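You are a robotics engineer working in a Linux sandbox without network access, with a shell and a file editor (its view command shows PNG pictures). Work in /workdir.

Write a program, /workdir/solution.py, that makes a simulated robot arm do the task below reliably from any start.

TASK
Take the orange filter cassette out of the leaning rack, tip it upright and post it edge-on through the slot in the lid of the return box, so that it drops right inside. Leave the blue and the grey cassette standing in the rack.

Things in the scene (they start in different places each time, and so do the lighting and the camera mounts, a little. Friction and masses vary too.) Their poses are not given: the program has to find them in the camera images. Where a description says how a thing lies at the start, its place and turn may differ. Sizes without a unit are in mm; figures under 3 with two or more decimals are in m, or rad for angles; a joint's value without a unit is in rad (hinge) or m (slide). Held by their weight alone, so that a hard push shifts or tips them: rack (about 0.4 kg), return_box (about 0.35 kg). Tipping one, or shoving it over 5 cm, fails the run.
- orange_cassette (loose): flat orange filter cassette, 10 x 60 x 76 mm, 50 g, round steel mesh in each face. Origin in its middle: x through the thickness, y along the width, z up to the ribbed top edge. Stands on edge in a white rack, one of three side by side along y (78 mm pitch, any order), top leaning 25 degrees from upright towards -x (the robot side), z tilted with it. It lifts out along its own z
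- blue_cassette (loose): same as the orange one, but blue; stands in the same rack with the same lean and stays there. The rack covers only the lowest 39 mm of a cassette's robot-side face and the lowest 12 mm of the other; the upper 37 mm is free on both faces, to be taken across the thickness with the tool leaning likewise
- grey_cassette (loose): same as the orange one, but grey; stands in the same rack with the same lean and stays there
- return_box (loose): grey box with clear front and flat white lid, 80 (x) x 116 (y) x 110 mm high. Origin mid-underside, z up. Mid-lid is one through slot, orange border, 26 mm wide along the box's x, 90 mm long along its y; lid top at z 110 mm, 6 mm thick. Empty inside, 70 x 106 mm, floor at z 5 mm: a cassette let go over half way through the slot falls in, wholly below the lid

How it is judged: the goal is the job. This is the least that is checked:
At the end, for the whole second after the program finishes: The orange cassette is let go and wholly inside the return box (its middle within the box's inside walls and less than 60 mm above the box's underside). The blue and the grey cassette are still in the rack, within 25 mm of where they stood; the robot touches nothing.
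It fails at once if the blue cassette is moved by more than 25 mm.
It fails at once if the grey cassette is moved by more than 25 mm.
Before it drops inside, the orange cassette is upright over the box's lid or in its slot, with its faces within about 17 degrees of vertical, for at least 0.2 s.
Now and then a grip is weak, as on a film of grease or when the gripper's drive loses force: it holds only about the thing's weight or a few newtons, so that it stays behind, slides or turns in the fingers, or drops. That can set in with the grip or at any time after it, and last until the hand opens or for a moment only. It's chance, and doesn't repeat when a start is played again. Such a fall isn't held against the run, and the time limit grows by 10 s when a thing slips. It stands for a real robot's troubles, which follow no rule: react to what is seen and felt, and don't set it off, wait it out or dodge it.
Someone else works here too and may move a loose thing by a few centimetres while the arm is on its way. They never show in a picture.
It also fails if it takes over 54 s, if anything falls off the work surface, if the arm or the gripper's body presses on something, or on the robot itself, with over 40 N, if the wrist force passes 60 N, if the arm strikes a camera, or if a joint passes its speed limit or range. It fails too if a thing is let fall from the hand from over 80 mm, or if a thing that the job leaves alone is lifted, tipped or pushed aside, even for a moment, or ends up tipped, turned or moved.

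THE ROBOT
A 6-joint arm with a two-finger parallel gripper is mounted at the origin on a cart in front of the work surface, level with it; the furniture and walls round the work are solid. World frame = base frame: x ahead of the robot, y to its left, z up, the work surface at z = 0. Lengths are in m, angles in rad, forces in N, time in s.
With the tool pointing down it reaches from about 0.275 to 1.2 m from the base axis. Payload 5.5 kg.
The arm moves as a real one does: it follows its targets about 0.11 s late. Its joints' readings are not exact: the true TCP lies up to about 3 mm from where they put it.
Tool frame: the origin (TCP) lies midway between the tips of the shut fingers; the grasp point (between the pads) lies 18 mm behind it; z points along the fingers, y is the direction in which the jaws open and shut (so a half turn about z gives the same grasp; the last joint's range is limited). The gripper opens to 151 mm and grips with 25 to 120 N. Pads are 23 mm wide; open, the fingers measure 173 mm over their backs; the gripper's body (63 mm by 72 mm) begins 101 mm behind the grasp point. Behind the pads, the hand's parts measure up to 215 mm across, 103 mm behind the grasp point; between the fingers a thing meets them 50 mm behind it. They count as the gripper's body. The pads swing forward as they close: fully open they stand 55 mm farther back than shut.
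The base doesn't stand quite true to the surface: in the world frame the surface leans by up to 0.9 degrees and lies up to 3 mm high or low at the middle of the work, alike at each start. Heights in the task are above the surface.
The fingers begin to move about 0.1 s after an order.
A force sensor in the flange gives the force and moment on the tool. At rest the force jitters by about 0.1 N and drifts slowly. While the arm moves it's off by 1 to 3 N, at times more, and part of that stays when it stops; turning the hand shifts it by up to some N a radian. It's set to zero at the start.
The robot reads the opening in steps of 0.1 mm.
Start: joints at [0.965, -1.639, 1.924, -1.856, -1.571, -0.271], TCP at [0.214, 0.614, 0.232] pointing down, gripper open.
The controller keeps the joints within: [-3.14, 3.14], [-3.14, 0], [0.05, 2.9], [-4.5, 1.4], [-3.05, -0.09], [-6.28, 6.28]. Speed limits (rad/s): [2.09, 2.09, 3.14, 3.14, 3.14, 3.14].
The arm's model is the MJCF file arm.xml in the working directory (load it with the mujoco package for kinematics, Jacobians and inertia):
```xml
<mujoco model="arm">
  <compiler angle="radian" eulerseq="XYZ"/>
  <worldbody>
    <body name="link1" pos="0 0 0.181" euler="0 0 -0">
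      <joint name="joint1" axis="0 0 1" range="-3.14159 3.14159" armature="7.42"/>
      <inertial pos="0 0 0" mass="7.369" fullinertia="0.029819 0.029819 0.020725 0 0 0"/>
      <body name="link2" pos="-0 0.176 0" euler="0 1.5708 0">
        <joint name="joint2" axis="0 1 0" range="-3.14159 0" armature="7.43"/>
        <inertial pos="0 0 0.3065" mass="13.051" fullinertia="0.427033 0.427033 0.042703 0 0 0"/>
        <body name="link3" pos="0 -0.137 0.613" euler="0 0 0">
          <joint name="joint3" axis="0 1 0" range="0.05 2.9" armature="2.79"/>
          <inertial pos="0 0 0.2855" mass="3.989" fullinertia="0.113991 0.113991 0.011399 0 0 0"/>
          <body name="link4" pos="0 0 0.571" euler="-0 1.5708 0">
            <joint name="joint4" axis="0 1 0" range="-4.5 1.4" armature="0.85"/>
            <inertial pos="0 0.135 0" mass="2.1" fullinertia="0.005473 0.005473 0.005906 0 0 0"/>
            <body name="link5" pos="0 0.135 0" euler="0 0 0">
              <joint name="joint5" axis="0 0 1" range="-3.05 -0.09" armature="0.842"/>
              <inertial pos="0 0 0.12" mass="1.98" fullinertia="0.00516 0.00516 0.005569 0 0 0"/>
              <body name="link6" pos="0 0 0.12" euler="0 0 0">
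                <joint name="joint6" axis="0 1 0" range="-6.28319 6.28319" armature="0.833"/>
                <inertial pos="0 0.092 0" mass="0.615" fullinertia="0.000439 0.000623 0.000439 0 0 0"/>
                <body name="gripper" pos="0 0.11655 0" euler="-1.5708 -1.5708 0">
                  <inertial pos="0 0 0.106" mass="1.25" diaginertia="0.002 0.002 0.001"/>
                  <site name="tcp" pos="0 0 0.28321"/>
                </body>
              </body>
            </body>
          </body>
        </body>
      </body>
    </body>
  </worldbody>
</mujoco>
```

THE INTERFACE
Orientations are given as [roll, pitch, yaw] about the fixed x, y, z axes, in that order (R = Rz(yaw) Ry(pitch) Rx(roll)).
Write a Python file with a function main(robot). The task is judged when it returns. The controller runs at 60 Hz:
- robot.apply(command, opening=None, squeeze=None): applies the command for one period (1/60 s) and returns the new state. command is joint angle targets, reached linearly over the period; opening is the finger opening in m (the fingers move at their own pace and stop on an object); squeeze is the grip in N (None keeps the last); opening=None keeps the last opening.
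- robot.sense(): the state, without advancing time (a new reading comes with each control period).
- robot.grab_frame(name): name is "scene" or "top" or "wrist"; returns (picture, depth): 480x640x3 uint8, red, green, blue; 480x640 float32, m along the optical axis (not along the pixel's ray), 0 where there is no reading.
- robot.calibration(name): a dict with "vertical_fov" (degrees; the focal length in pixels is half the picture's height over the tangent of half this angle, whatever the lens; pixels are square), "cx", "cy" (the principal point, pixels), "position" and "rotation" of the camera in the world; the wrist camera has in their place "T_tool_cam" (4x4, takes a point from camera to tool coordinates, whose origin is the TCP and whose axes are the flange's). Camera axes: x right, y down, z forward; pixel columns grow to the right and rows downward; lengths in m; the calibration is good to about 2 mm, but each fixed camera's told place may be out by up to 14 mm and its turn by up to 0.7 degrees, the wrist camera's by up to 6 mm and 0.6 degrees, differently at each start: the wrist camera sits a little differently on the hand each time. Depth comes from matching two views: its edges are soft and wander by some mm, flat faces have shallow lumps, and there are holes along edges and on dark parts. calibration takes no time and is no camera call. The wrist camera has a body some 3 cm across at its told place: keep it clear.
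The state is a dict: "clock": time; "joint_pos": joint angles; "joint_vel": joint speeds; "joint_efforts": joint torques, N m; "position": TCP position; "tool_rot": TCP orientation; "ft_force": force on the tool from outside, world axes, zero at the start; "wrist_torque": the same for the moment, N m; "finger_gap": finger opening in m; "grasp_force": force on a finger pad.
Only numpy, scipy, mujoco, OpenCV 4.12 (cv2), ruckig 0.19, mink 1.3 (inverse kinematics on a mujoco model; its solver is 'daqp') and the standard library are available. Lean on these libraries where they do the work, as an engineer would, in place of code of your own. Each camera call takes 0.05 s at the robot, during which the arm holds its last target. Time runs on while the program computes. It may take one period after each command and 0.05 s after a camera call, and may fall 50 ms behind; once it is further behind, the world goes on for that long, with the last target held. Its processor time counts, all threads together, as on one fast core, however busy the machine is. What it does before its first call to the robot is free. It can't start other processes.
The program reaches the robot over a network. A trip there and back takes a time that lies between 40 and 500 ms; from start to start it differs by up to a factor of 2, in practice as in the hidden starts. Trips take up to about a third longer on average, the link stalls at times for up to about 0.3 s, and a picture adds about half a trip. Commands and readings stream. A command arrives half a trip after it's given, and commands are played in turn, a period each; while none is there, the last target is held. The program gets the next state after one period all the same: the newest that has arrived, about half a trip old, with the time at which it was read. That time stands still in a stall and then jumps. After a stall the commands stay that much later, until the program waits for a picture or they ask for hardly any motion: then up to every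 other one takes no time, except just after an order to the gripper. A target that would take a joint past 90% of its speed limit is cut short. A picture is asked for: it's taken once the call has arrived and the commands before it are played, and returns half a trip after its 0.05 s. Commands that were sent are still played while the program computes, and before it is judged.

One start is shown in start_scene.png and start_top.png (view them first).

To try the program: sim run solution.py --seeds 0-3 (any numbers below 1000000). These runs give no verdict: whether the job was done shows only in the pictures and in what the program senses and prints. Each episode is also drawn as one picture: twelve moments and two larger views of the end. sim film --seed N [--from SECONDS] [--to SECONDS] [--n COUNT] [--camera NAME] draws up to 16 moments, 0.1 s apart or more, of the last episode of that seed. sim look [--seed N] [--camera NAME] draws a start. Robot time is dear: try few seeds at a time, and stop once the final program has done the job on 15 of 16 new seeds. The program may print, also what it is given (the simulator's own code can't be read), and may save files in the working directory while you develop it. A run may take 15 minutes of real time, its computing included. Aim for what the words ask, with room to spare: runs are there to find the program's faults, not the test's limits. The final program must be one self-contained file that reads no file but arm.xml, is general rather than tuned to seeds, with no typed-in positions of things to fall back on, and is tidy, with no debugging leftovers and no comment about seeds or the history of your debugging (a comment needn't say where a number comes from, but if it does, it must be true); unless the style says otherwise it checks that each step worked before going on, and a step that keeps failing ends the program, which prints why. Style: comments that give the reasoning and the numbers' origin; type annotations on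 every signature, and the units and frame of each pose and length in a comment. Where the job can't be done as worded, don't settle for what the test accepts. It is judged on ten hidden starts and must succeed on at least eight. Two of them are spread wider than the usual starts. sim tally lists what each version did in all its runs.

View /workdir/start_scene.png

View /workdir/start_top.png

```bash
cd /workdir; ls -la; cat arm.xml; sim --help; sim run --help; sim look --help; nproc; python --version
```

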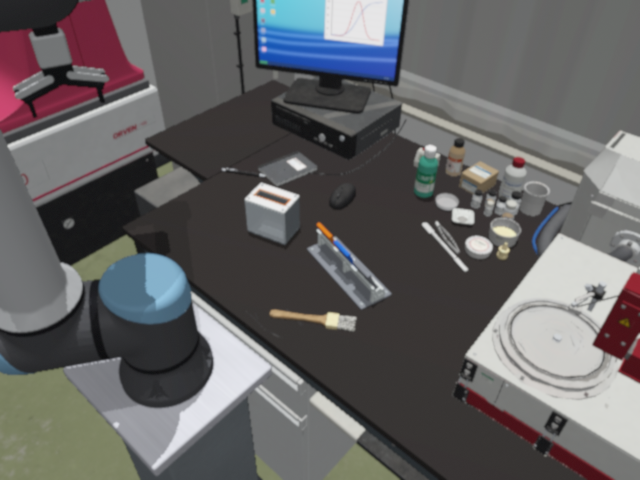

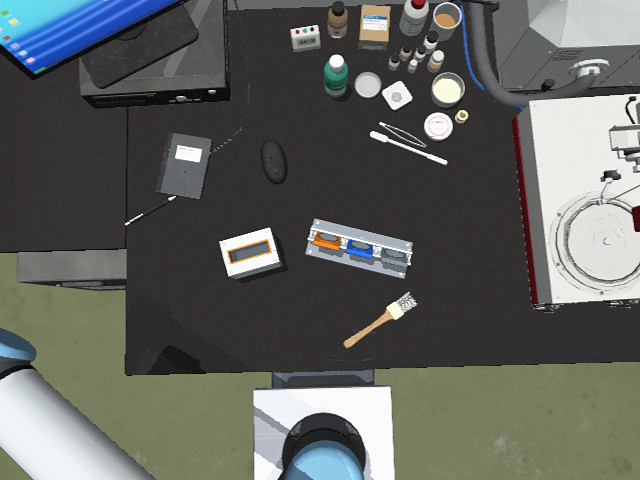

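```text
total 844
drwxr-xr-x  3 agent agent   4096 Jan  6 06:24 .
drwxr-xr-x 23 root  root    4096 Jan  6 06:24 ..
-rw-r--r--  1 agent agent   1917 Jan  1  1970 arm.xml
drwxr-xr-x  2 agent agent   4096 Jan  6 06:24 pics
-rw-r--r--  1 agent agent 333225 Jan  1  1970 start_scene.png
-rw-r--r--  1 agent agent 509368 Jan  1  1970 start_top.png
<mujoco model="arm">
  <compiler angle="radian" eulerseq="XYZ"/>
  <worldbody>
    <body name="link1" pos="0 0 0.181" euler="0 0 -0">
      <joint name="joint1" axis="0 0 1" range="-3.14159 3.14159" armature="7.42"/>
      <inertial pos="0 0 0" mass="7.369" fullinertia="0.029819 0.029819 0.020725 0 0 0"/>
      <body name="link2" pos="-0 0.176 0" euler="0 1.5708 0">
        <joint name="joint2" axis="0 1 0" range="-3.14159 0" armature="7.43"/>
        <inertial pos="0 0 0.3065" mass="13.051" fullinertia="0.427033 0.427033 0.042703 0 0 0"/>
        <body name="link3" pos="0 -0.137 0.613" euler="0 0 0">
          <joint name="joint3" axis="0 1 0" range="0.05 2.9" armature="2.79"/>
          <inertial pos="0 0 0.2855" mass="3.989" fullinertia="0.113991 0.113991 0.011399 0 0 0"/>
          <body name="link4" pos="0 0 0.571" euler="-0 1.5708 0">
            <joint name="joint4" axis="0 1 0" range="-4.5 1.4" armature="0.85"/>
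            <inertial pos="0 0.135 0" mass="2.1" fullinertia="0.005473 0.005473 0.005906 0 0 0"/>
            <body name="link5" pos="0 0.135 0" euler="0 0 0">
              <joint name="joint5" axis="0 0 1" range="-3.05 -0.09" armature="0.842"/>
              <inertial pos="0 0 0.12" mass="1.98" fullinertia="0.00516 0.00516 0.005569 0 0 0"/>
              <body name="link6" pos="0 0 0.12" euler="0 0 0">
                <joint name="joint6" axis="0 1 0" range="-6.28319 6.28319" armature="0.833"/>
                <inertial pos="0 0.092 0" mass="0.615" fullinertia="0.000439 0.000623 0.000439 0 0 0"/>
                <body name="gripper" pos="0 0.11655 0" euler="-1.5708 -1.5708 0">
                  <inertial pos="0 0 0.106" mass="1.25" diaginertia="0.002 0.002 0.001"/>
                  <site name="tcp" pos="0 0 0.28321"/>
                </body>
              </body>
            </body>
          </body>
        </body>
      </body>
    </body>
  </worldbody>
</mujoco>usage: sim [-h] {run,look,film,tally} ...

positional arguments:
  {run,look,film,tally}

options:
  -h, --help            show this help message and exit
usage: sim run [-h] [--seeds SEEDS] [--film] program

positional arguments:
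  program

options:
  -h, --help     show this help message and exit
  --seeds SEEDS
  --film
usage: sim look [-h] [--seed SEED] [--camera CAMERA]

options:
  -h, --help       show this help message and exit
  --seed SEED
  --camera CAMERA
4
Python 3.13.15
```

```bash
cd /workdir; for s in 1 2 3 4 5 6 7 8; do sim look --seed $s --camera top; done; sim look --seed 1 --camera wrist; sim look --seed 1; ls pics; sim film --help; sim tally
```

```text
picture: /workdir/pics/look_1.png
picture: /workdir/pics/look_2.png
picture: /workdir/pics/look_3.png
picture: /workdir/pics/look_4.png
picture: /workdir/pics/look_5.png
picture: /workdir/pics/look_6.png
picture: /workdir/pics/look_7.png
picture: /workdir/pics/look_8.png
picture: /workdir/pics/look_9.png
picture: /workdir/pics/look_10.png
look_1.png
look_10.png
look_2.png
look_3.png
look_4.png
look_5.png
look_6.png
look_7.png
look_8.png
look_9.png
usage: sim film [-h] [--seed SEED] [--from START] [--to STOP] [--n N]
                [--camera CAMERA]

options:
  -h, --help       show this help message and exit
  --seed SEED
  --from START
  --to STOP
  --n N
  --camera CAMERA
no runs yet
```

```bash
cd /workdir; python -c "
import cv2,numpy as np
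I=[cv2.imread(f'pics/look_{i}.png') for i in range(1,11)]
print([i.shape for i in I])
cv2.imwrite('m.png',np.vstack([np.hstack([i[100:400,120:560] for i in I[k:k+4]]) for k in (0,4)]))
cv2.imwrite('m2.png',np.hstack(I[8:]))
"
```

View /workdir/m.png

View /workdir/m2.png

```text
[(480, 640, 3), (480, 640, 3), (480, 640, 3), (480, 640, 3), (480, 640, 3), (480, 640, 3), (480, 640, 3), (480, 640, 3), (480, 640, 3), (480, 640, 3)]
```

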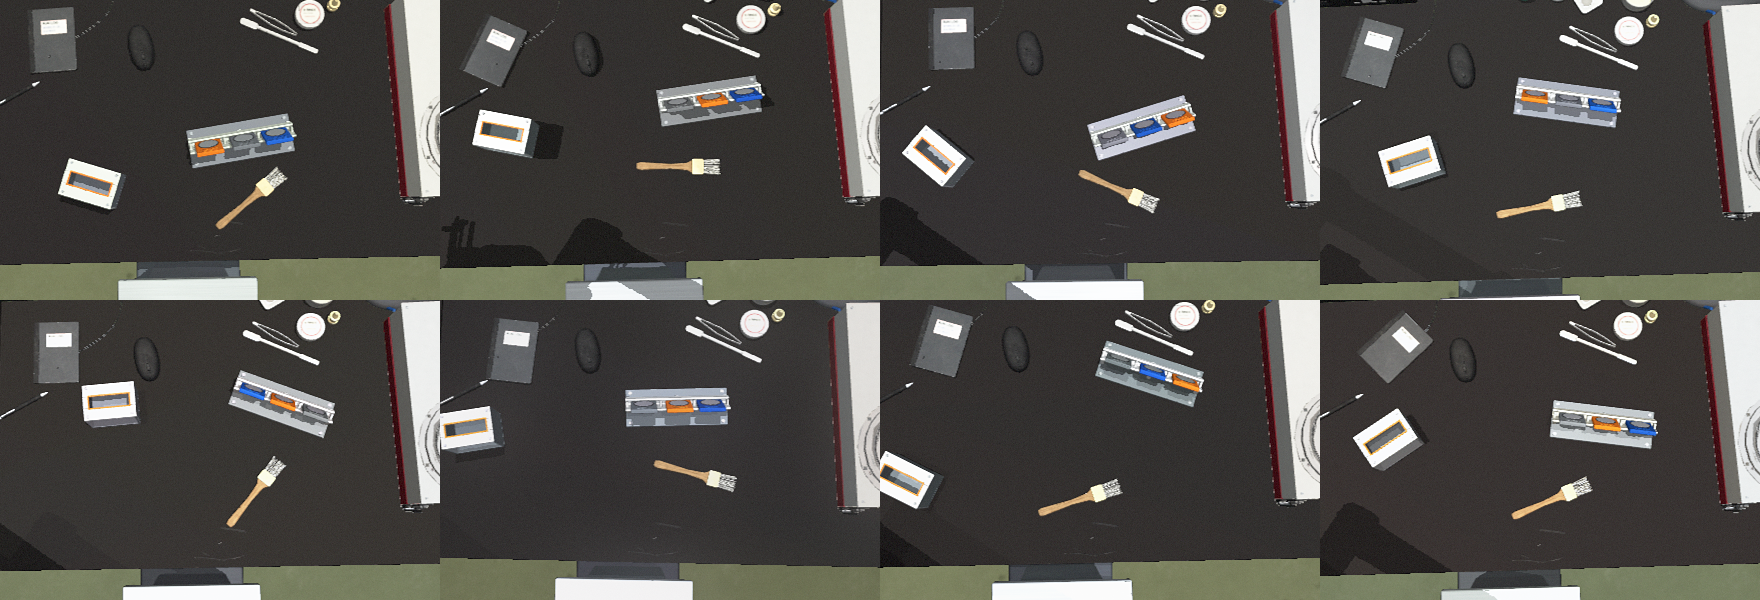

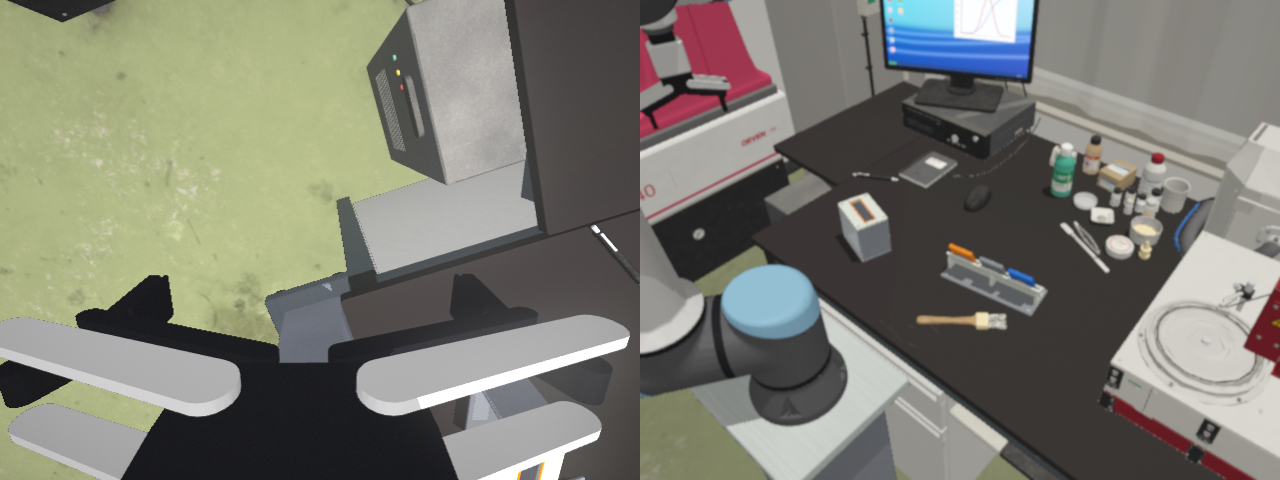

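```bash
cd /workdir; mkdir -p d; cat > probe0.py <<'E'
import numpy as np, pickle, time
def main(robot):
    s=robot.sense(); print(s)
    out={'s':s}
    for n in ('top','scene','wrist'):
        out[n]=(robot.grab_frame(n),robot.calibration(n)); print(n,out[n][1],robot.sense()['clock'])
    q=np.array(s['joint_pos'])
    for i in range(100):
        s=robot.apply(q,opening=0.03)
        if i%5==0: print(i,s['clock'],s['finger_gap'],s['grasp_force'])
    out['w2']=robot.grab_frame('wrist')
    for i in range(60): s=robot.apply(q,opening=0.0)
    print(s)
    out['w3']=robot.grab_frame('wrist')
    pickle.dump(out,open('d/p0.pkl','wb'))
E
sim run probe0.py --seeds 1; ls d pics
```

```text
seed 1: ran (5.62 s)
  peaks (forces smoothed over 0.04 s; joint_speed as a share of its limit): {'wrist_N': 0.24, 'joint_speed': 0.0}
  printed:
    {'clock': 0.0, 'joint_pos': array([ 0.96500034, -1.63869895,  1.92420014, -1.85630145, -1.57079805,
           -0.27099907]), 'joint_vel': array([-1.36788812e-04,  1.69643762e-04, -6.33540741e-04,  4.73913580e-05,
            9.41484200e-04,  8.45621804e-04]), 'joint_efforts': array([-7.99691126e-02, -4.07916941e+01, -4.70530217e+01, -4.54608855e+00,
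            3.58957639e-02,  4.52099399e-02]), 'position': array([0.21358708, 0.61392377, 0.2320103 ]), 'tool_rot': array([ 3.14158994e+00, -3.33445797e-06,  1.23599941e+00]), 'ft_force': array([0., 0., 0.]), 'wrist_torque': array([0.00694815, 0.00463184, 0.00261814]), 'grasp_force': 0.0, 'finger_gap': 0.150792}
    top {'vertical_fov': 44.46098141376042, 'cx': 313.0148379438754, 'cy': 237.59761928890805, 'position': array([ 0.33765957, -0.010022  ,  1.36217075]), 'rotation': array([-3.04961313,  0.00773174, -1.58975602])} 0.2333
    scene {'vertical_fov': 46.982925859955095, 'cx': 321.4892083066064, 'cy': 232.62716479098893, 'position': array([-0.26582236, -0.67035544,  0.9460729 ]), 'rotation': array([-2.28273462,  0.01268282, -0.86652187])} 0.5417
    wrist {'vertical_fov': 69.88826922031768, 'cx': 325.23797936299184, 'cy': 239.568014197482, 'T_tool_cam': array([[-5.55728813e-05, -9.52227765e-01, -3.05388738e-01,
             8.11894560e-02],
           [ 9.99999998e-01, -6.44839953e-05,  1.90922873e-05,
             3.72665387e-03],
           [-3.78728920e-05, -3.05388736e-01,  9.52227766e-01,
            -2.23722737e-01],
           [ 0.00000000e+00,  0.00000000e+00,  0.00000000e+00,
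             1.00000000e+00]])} 0.9
    0 0.9167 0.150792 0.0
    5 1.0 0.150792 0.0
    10 1.0917 0.150792 0.0
    15 1.1667 0.150792 0.0
    20 1.2333 0.1464 0.0
    25 1.3417 0.133102 0.0
    30 1.4083 0.122976 0.0
    35 1.4667 0.112728 0.0
    40 1.5917 0.08784 0.0
    45 1.6417 0.079178 0.0
    50 1.7583 0.060511999999999996 0.0
    55 1.8417 0.047214 0.0
    60 1.925 0.033794 0.0
    65 2.0083 0.030012 0.0
    70 2.0917 0.030012 0.0
    75 2.175 0.030012 0.0
    80 2.2583 0.030012 0.0
    85 2.3417 0.030012 0.0
    90 2.425 0.030012 0.0
    95 2.5083 0.030012 0.0
    {'clock': 3.8833, 'joint_pos': array([ 0.96500062, -1.63869614,  1.9242004 , -1.85630298, -1.57079626,
           -0.27099708]), 'joint_vel': array([-2.41480237e-06, -1.42164887e-04,  4.34255587e-04, -4.93378169e-04,
            8.01326282e-04, -2.11355052e-04]), 'joint_efforts': array([-1.31174567e-01, -4.09328801e+01, -4.70514073e+01, -4.47092566e+00,
           -4.46749069e-02, -6.79647180e-02]), 'position': array([0.21358667, 0.61392474, 0.23200855]), 'tool_rot': array([ 3.14159207e+00, -2.32595694e-06,  1.23599771e+00]), 'ft_force': array([0.16854111, 0.1289894 , 0.21609949]), 'wrist_torque': array([0.00468722, 0.0008609 , 0.00604238]), 'grasp_force': 0.0, 'finger_gap': 0.0}
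seed 1 drawn, picture: /workdir/pics/film_1_1.png
1 run
d:
p0.pkl

pics:
film_1_1.png
look_1.png
look_10.png
look_2.png
look_3.png
look_4.png
look_5.png
look_6.png
look_7.png
look_8.png
look_9.png
```

```bash
cd /workdir; cat > v0.py <<'E'
import pickle,numpy as np,cv2
from scipy.spatial.transform import Rotation as Ro
o=pickle.load(open('d/p0.pkl','rb'))
(im,d),c=o['top']
f=240/np.tan(np.radians(c['vertical_fov'])/2)
v,u=np.mgrid[:480,:640]
P=np.dstack([(u-c['cx'])/f*d,(v-c['cy'])/f*d,d])@Ro.from_euler('xyz',c['rotation']).as_matrix().T+c['position']
z=P[...,2]; zz=cv2.applyColorMap(np.clip((z+.02)/.15*255,0,255).astype('u1'),cv2.COLORMAP_JET); zz[d==0]=0
a=cv2.resize(np.vstack([im[190:340,150:450,::-1],zz[190:340,150:450]]),None,fx=4,fy=4,interpolation=cv2.INTER_NEAREST)
cv2.imwrite('m.png',a)
print(P[245,330],P[283,210],P[320,280])
r=[]
for k in('w2','w3'):
    im,d=o[k]; zz=cv2.applyColorMap(np.clip((d-.1)/.2*255,0,255).astype('u1'),cv2.COLORMAP_JET); zz[d==0]=0
    r.append(np.hstack([im[...,::-1],zz]))
cv2.imwrite('m2.png',np.vstack(r))
E
python v0.py
```

View /workdir/m.png

View /workdir/m2.png

```text
[ 0.44096705 -0.03977244  0.05626806] [0.36257225 0.23854297 0.00086995] [ 0.27425429  0.07818512 -0.00774233]
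```

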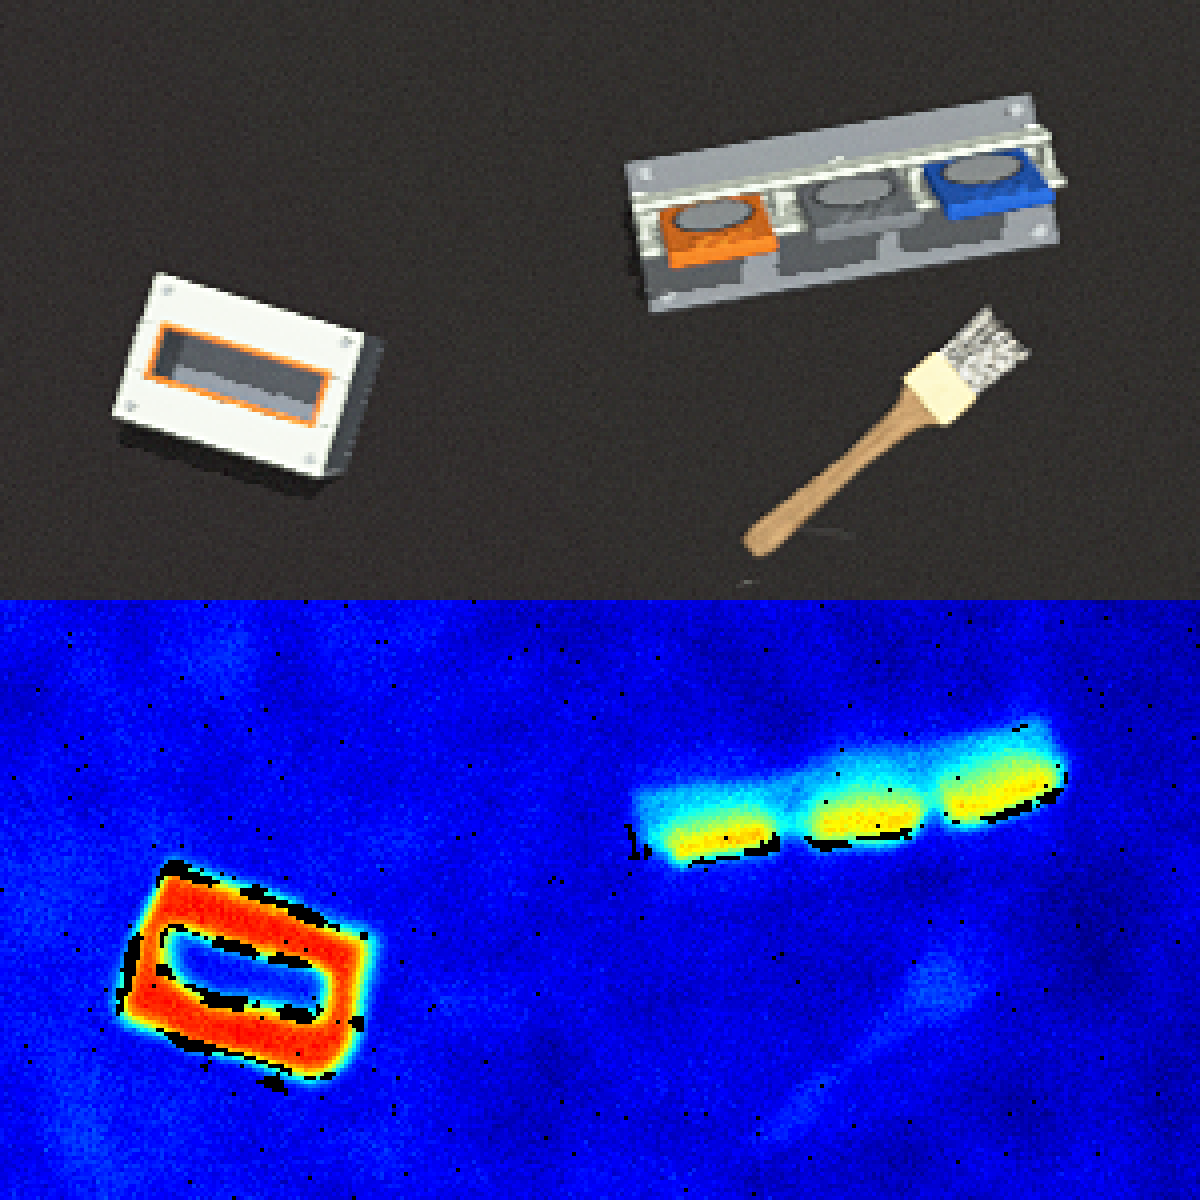

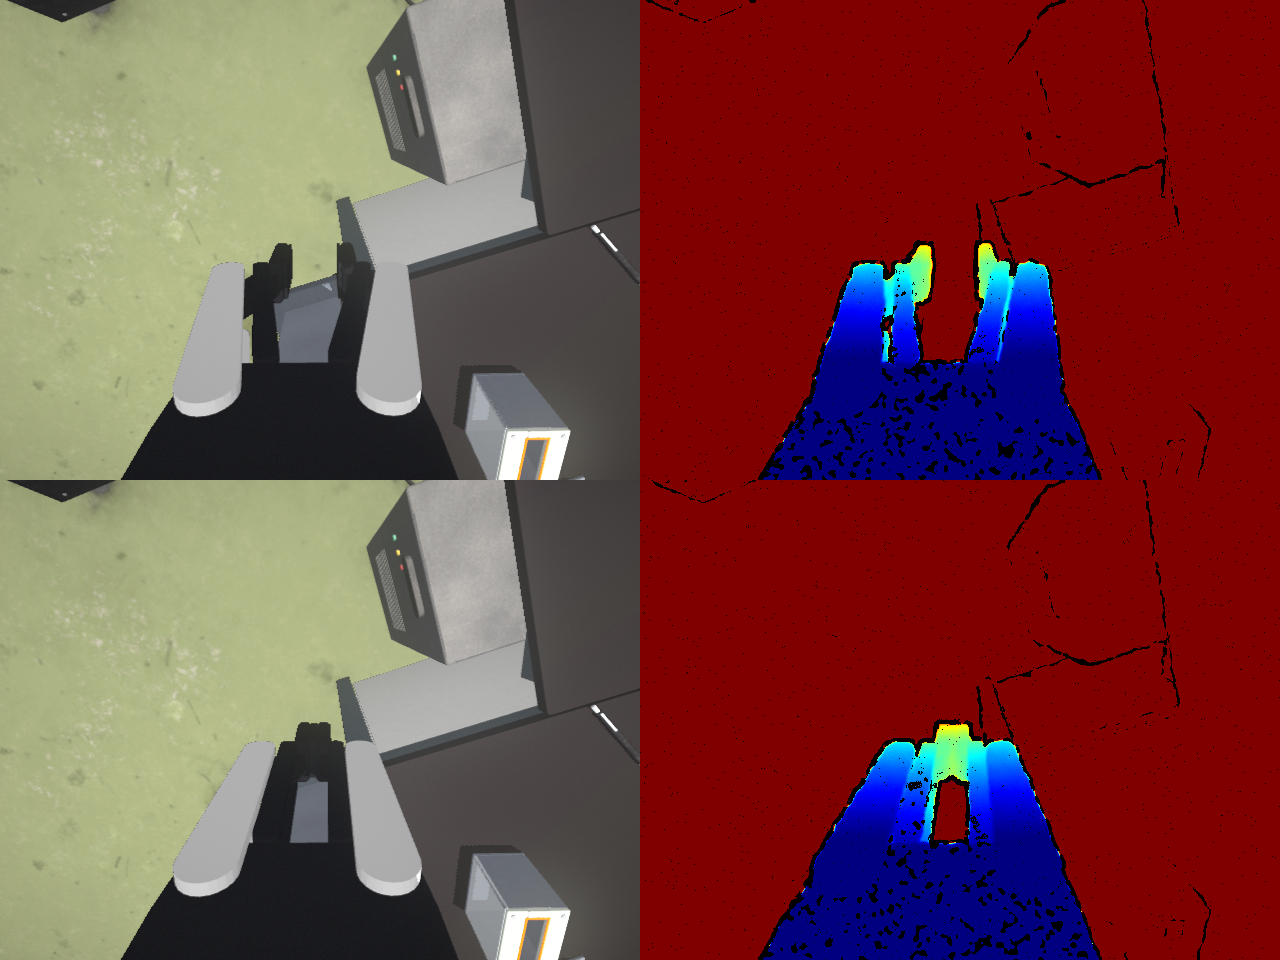

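```bash
cd /workdir; cat > probe1.py <<'E'
import numpy as np, pickle, time, cv2, mujoco, mink, ruckig
from scipy.spatial.transform import Rotation as Ro, Slerp
from scipy.interpolate import CubicSpline
M=mujoco.MjModel.from_xml_path('arm.xml'); C=mink.Configuration(M); TASK=mink.FrameTask('tcp','site',1.0,0.3)
def pose(R,p):
    T=np.eye(4);T[:3,:3]=R;T[:3,3]=p;return T
def fk(q):
    C.update(q);return C.get_transform_frame_to_world('tcp','site').as_matrix()
def ik(T,q):
    C.update(q);TASK.set_target(mink.SE3.from_matrix(T))
    for i in range(20):
        if np.linalg.norm(TASK.compute_error(C))<5e-5:break
        C.integrate_inplace(mink.solve_ik(C,[TASK],1.0,'daqp',damping=1e-8),1.0)
    return C.q.copy()
def main(robot):
    q=np.array(robot.sense()['joint_pos']); out={}
    def snap(k,n='wrist'):
        out[k]=(robot.grab_frame(n),robot.calibration(n),robot.sense(),q.copy()); print(k,robot.sense()['clock'],np.round(q,2),np.round(robot.sense()['joint_pos']-q,5),robot.sense()['ft_force'].round(1)); return out[k]
    def move(T,op=None):
        nonlocal q
        t0=time.process_time()
        A=fk(q);sl=Slerp([0,1],Ro.from_matrix([A[:3,:3],T[:3,:3]]));S=np.linspace(0,1,15);Q=[q]
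        for s in S[1:]:Q.append(ik(pose(sl(s).as_matrix(),A[:3,3]*(1-s)+s*T[:3,3]),Q[-1]))
        sp=CubicSpline(S,Q);g=np.abs(sp(S,1)).max()
        i=ruckig.InputParameter(1);i.target_position=[1];i.max_velocity=[1.0/g];i.max_acceleration=[2/g];i.max_jerk=[12/g]
        tr=ruckig.Trajectory(1);ruckig.Ruckig(1).calculate(i,tr)
        print('plan',time.process_time()-t0,tr.duration)
        for t in np.arange(0,tr.duration+.3,1/60): robot.apply(sp(tr.at_time(min(t,tr.duration))[0][0]),opening=op)
        q=Q[-1]
    snap('open')
    robot.apply(q,opening=.04)
    (im,d),c,_,_=snap('top','top'); snap('scene','scene')
    for i in range(30): robot.apply(q)
    snap('fing')
    f=240/np.tan(np.radians(c['vertical_fov'])/2); v,u=np.mgrid[:480,:640]
    P=np.dstack([(u-c['cx'])/f*d,(v-c['cy'])/f*d,d])@Ro.from_euler('xyz',c['rotation']).as_matrix().T+c['position']
    h=cv2.cvtColor(im,cv2.COLOR_RGB2HSV); W=(d>0)&(P[...,0]<.7)&(P[...,0]>.2)&(abs(P[...,1])<.4)
    o=W&(h[...,0]>5)&(h[...,0]<22)&(h[...,1]>170)&(P[...,2]>.03)&(P[...,1]<.12)
    b=W&(h[...,0]>100)&(h[...,0]<125)&(h[...,1]>170)&(P[...,2]>.03)&(P[...,2]<.1)
    l=W&(P[...,2]>.09)&(P[...,2]<.13)&(h[...,2]>170)&(P[...,1]>.05)
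    po,pb=np.median(P[o],0),np.median(P[b],0); e=po-pb; e*=np.sign(e[1]); yaw=np.arctan2(e[1],e[0])
    (bx,by),(w,hh),a=cv2.minAreaRect(P[l][:,:2].astype('f4')); a=(np.radians(a)+(np.pi/2 if hh>w else 0))%np.pi
    print(po,pb,yaw,bx,by,w,hh,a)
    Rb=Ro.from_euler('xyz',[np.pi,0,a]).as_matrix()
    move(pose(Rb,[bx,by,.24])@pose(np.eye(3),[-.04,0,0]));snap('box0')
    move(pose(Rb,[bx,by,.18]));snap('box1')
    R=Ro.from_euler('xyz',[np.pi,0,yaw]).as_matrix()@Ro.from_euler('x',-25,degrees=True).as_matrix()
    if R[0,2]<0: R=Ro.from_euler('xyz',[np.pi,0,yaw]).as_matrix()@Ro.from_euler('x',25,degrees=True).as_matrix()
    G=pose(R,po)
    move(G@pose(np.eye(3),[0,0,-.13]));snap('r0')
    move(G@pose(np.eye(3),[-.03,.05,-.07]));snap('r1')
    move(G@pose(np.eye(3),[-.03,0,-.06]));snap('r2')
    move(G@pose(np.eye(3),[0,0,-.045]));snap('r3')
    pickle.dump(out,open('d/p1_%d.pkl'%int(c['cx']*100),'wb'))
E
sim run probe1.py --seeds 2-3; ls d
```

```text
seed 2: ran (13.06 s)
  peaks (forces smoothed over 0.04 s; joint_speed as a share of its limit): {'wrist_N': 1.84, 'joint_speed': 0.42}; upsets: ['return_box was moved 19 mm at 4.5 s']
  printed:
    open 0.2417 [ 0.97 -1.64  1.92 -1.86 -1.57 -0.27] [-0. -0. -0. -0.  0. -0.] [ 0.1 -0.   0. ]
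    top 0.4833 [ 0.97 -1.64  1.92 -1.86 -1.57 -0.27] [ 0.e+00  0.e+00 -1.e-05 -0.e+00 -0.e+00  0.e+00] [ 0.2  0.1 -0.5]
    scene 0.7583 [ 0.97 -1.64  1.92 -1.86 -1.57 -0.27] [ 0.  0. -0.  0. -0. -0.] [-0.  -0.1  0. ]
    fing 1.525 [ 0.97 -1.64  1.92 -1.86 -1.57 -0.27] [-0.  0.  0. -0.  0. -0.] [0.  0.  0.3]
    [ 0.56333196 -0.18899937  0.07998261] [ 0.57217274 -0.26232114  0.08000551] 1.690792208756473 0.5069648623466492 0.2867386043071747 0.12204304337501526 0.08165419101715088 1.350884068726895
    plan 0.007987000000000022 1.654796364395755
    box0 3.7583 [ 0.14 -1.81  2.05 -1.81 -1.57 -1.21] [-1.e-05 -0.e+00  0.e+00  0.e+00 -0.e+00  0.e+00] [ 0.4 -0.1  0.1]
    plan 0.0007038999999999795 0.7014711716956489
    box1 5.025 [ 0.21 -1.73  2.1  -1.94 -1.57 -1.14] [ 1.e-05  1.e-05 -0.e+00  0.e+00 -0.e+00 -0.e+00] [ 0.9 -0.7  0.2]
    plan 0.003997559999999956 2.386738962753715
    r0 7.9917 [-1.01 -2.07  2.4  -2.09 -1.18 -2.66] [-1.e-05  0.e+00 -0.e+00 -0.e+00 -0.e+00  0.e+00] [-0.5  0.5  0.2]
    plan 0.004001030000000072 0.8938676413837532
    r1 9.4417 [-0.89 -1.86  2.35 -2.31 -1.2  -2.54] [ 0.e+00  1.e-05 -0.e+00  0.e+00  0.e+00  0.e+00] [-0.8  0.2  0.8]
    plan 0.0007650700000000343 0.6305506533417737
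    r2 10.6167 [-0.98 -1.9   2.43 -2.31 -1.19 -2.63] [-2.e-05 -1.e-05  0.e+00 -0.e+00 -0.e+00  2.e-05] [-0.2  0.2  0.8]
    plan 0.0 0.5249353477256453
    r3 11.6917 [-0.93 -1.91  2.47 -2.36 -1.2  -2.57] [ 1.e-05 -0.e+00  0.e+00  0.e+00  0.e+00 -0.e+00] [-0.7 -0.5  1. ]
seed 3: ran (14.23 s)
  peaks (forces smoothed over 0.04 s; joint_speed as a share of its limit): {'wrist_N': 2.8, 'joint_speed': 0.45}; upsets: ['return_box was moved 25 mm at 2.6 s']
  printed:
    open 0.1917 [ 0.97 -1.64  1.92 -1.86 -1.57 -0.27] [-0.  0.  0. -0. -0.  0.] [ 0.4  0.  -0. ]
    top 0.5 [ 0.97 -1.64  1.92 -1.86 -1.57 -0.27] [-0.e+00 -1.e-05 -1.e-05 -1.e-05  0.e+00  0.e+00] [-0.1 -0.2 -0.1]
    scene 0.7583 [ 0.97 -1.64  1.92 -1.86 -1.57 -0.27] [-0. -0.  0.  0.  0.  0.] [-0.  -0.2 -0. ]
    fing 1.5417 [ 0.97 -1.64  1.92 -1.86 -1.57 -0.27] [ 0.  0. -0.  0.  0.  0.] [-0.2 -0.4 -0.1]
    [ 0.51324004 -0.25018886  0.08316065] [ 0.49199989 -0.17935273  0.08909417] 1.8621146120765306 0.43845492601394653 0.29177454113960266 0.12022101134061813 0.08088001608848572 0.878856475531599
    plan 0.007995989999999953 1.5256930608655757
    box0 3.6333 [ 0.2  -1.94  2.14 -1.77 -1.57 -0.68] [-1.e-05 -0.e+00  0.e+00 -0.e+00  0.e+00  0.e+00] [-0.3 -0.8 -1.3]
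    plan 0.0016044899999999584 0.7344613135596915
    box1 4.975 [ 0.25 -1.84  2.18 -1.92 -1.57 -0.63] [ 0.e+00  1.e-05  0.e+00  0.e+00 -0.e+00 -0.e+00] [-0.3 -0.2 -0.4]
    plan 0.003017610000000004 3.501901554593052
    r0 9.0417 [-1.22 -2.02  2.33 -1.9  -1.14 -3.08] [-1.e-05  0.e+00  0.e+00 -0.e+00 -0.e+00  1.e-05] [-1.4  1.  -0.4]
    plan 0.002648300000000048 0.8809857192443753
    r1 10.5 [-1.07 -1.85  2.31 -2.12 -1.14 -2.91] [ 0.e+00  1.e-05  0.e+00  0.e+00  0.e+00 -0.e+00] [-1.5 -0.3 -0.1]
    plan 0.0011825899999999834 0.6473972566053946
    r2 11.7333 [-1.16 -1.87  2.37 -2.13 -1.14 -3.01] [-1.e-05 -0.e+00 -0.e+00  0.e+00 -0.e+00  1.e-05] [-1.2  0.4 -0.9]
    plan 0.0023598300000000627 0.51751107782793
    r3 12.8667 [-1.14 -1.9   2.42 -2.15 -1.14 -2.98] [ 0. -0. -0. -0.  0. -0.] [-1.3  0.2 -0.8]
seed 2 drawn, picture: /workdir/pics/film_3_2.png
seed 3 drawn, picture: /workdir/pics/film_3_3.png
2 run
p0.pkl
p1_31301.pkl
```

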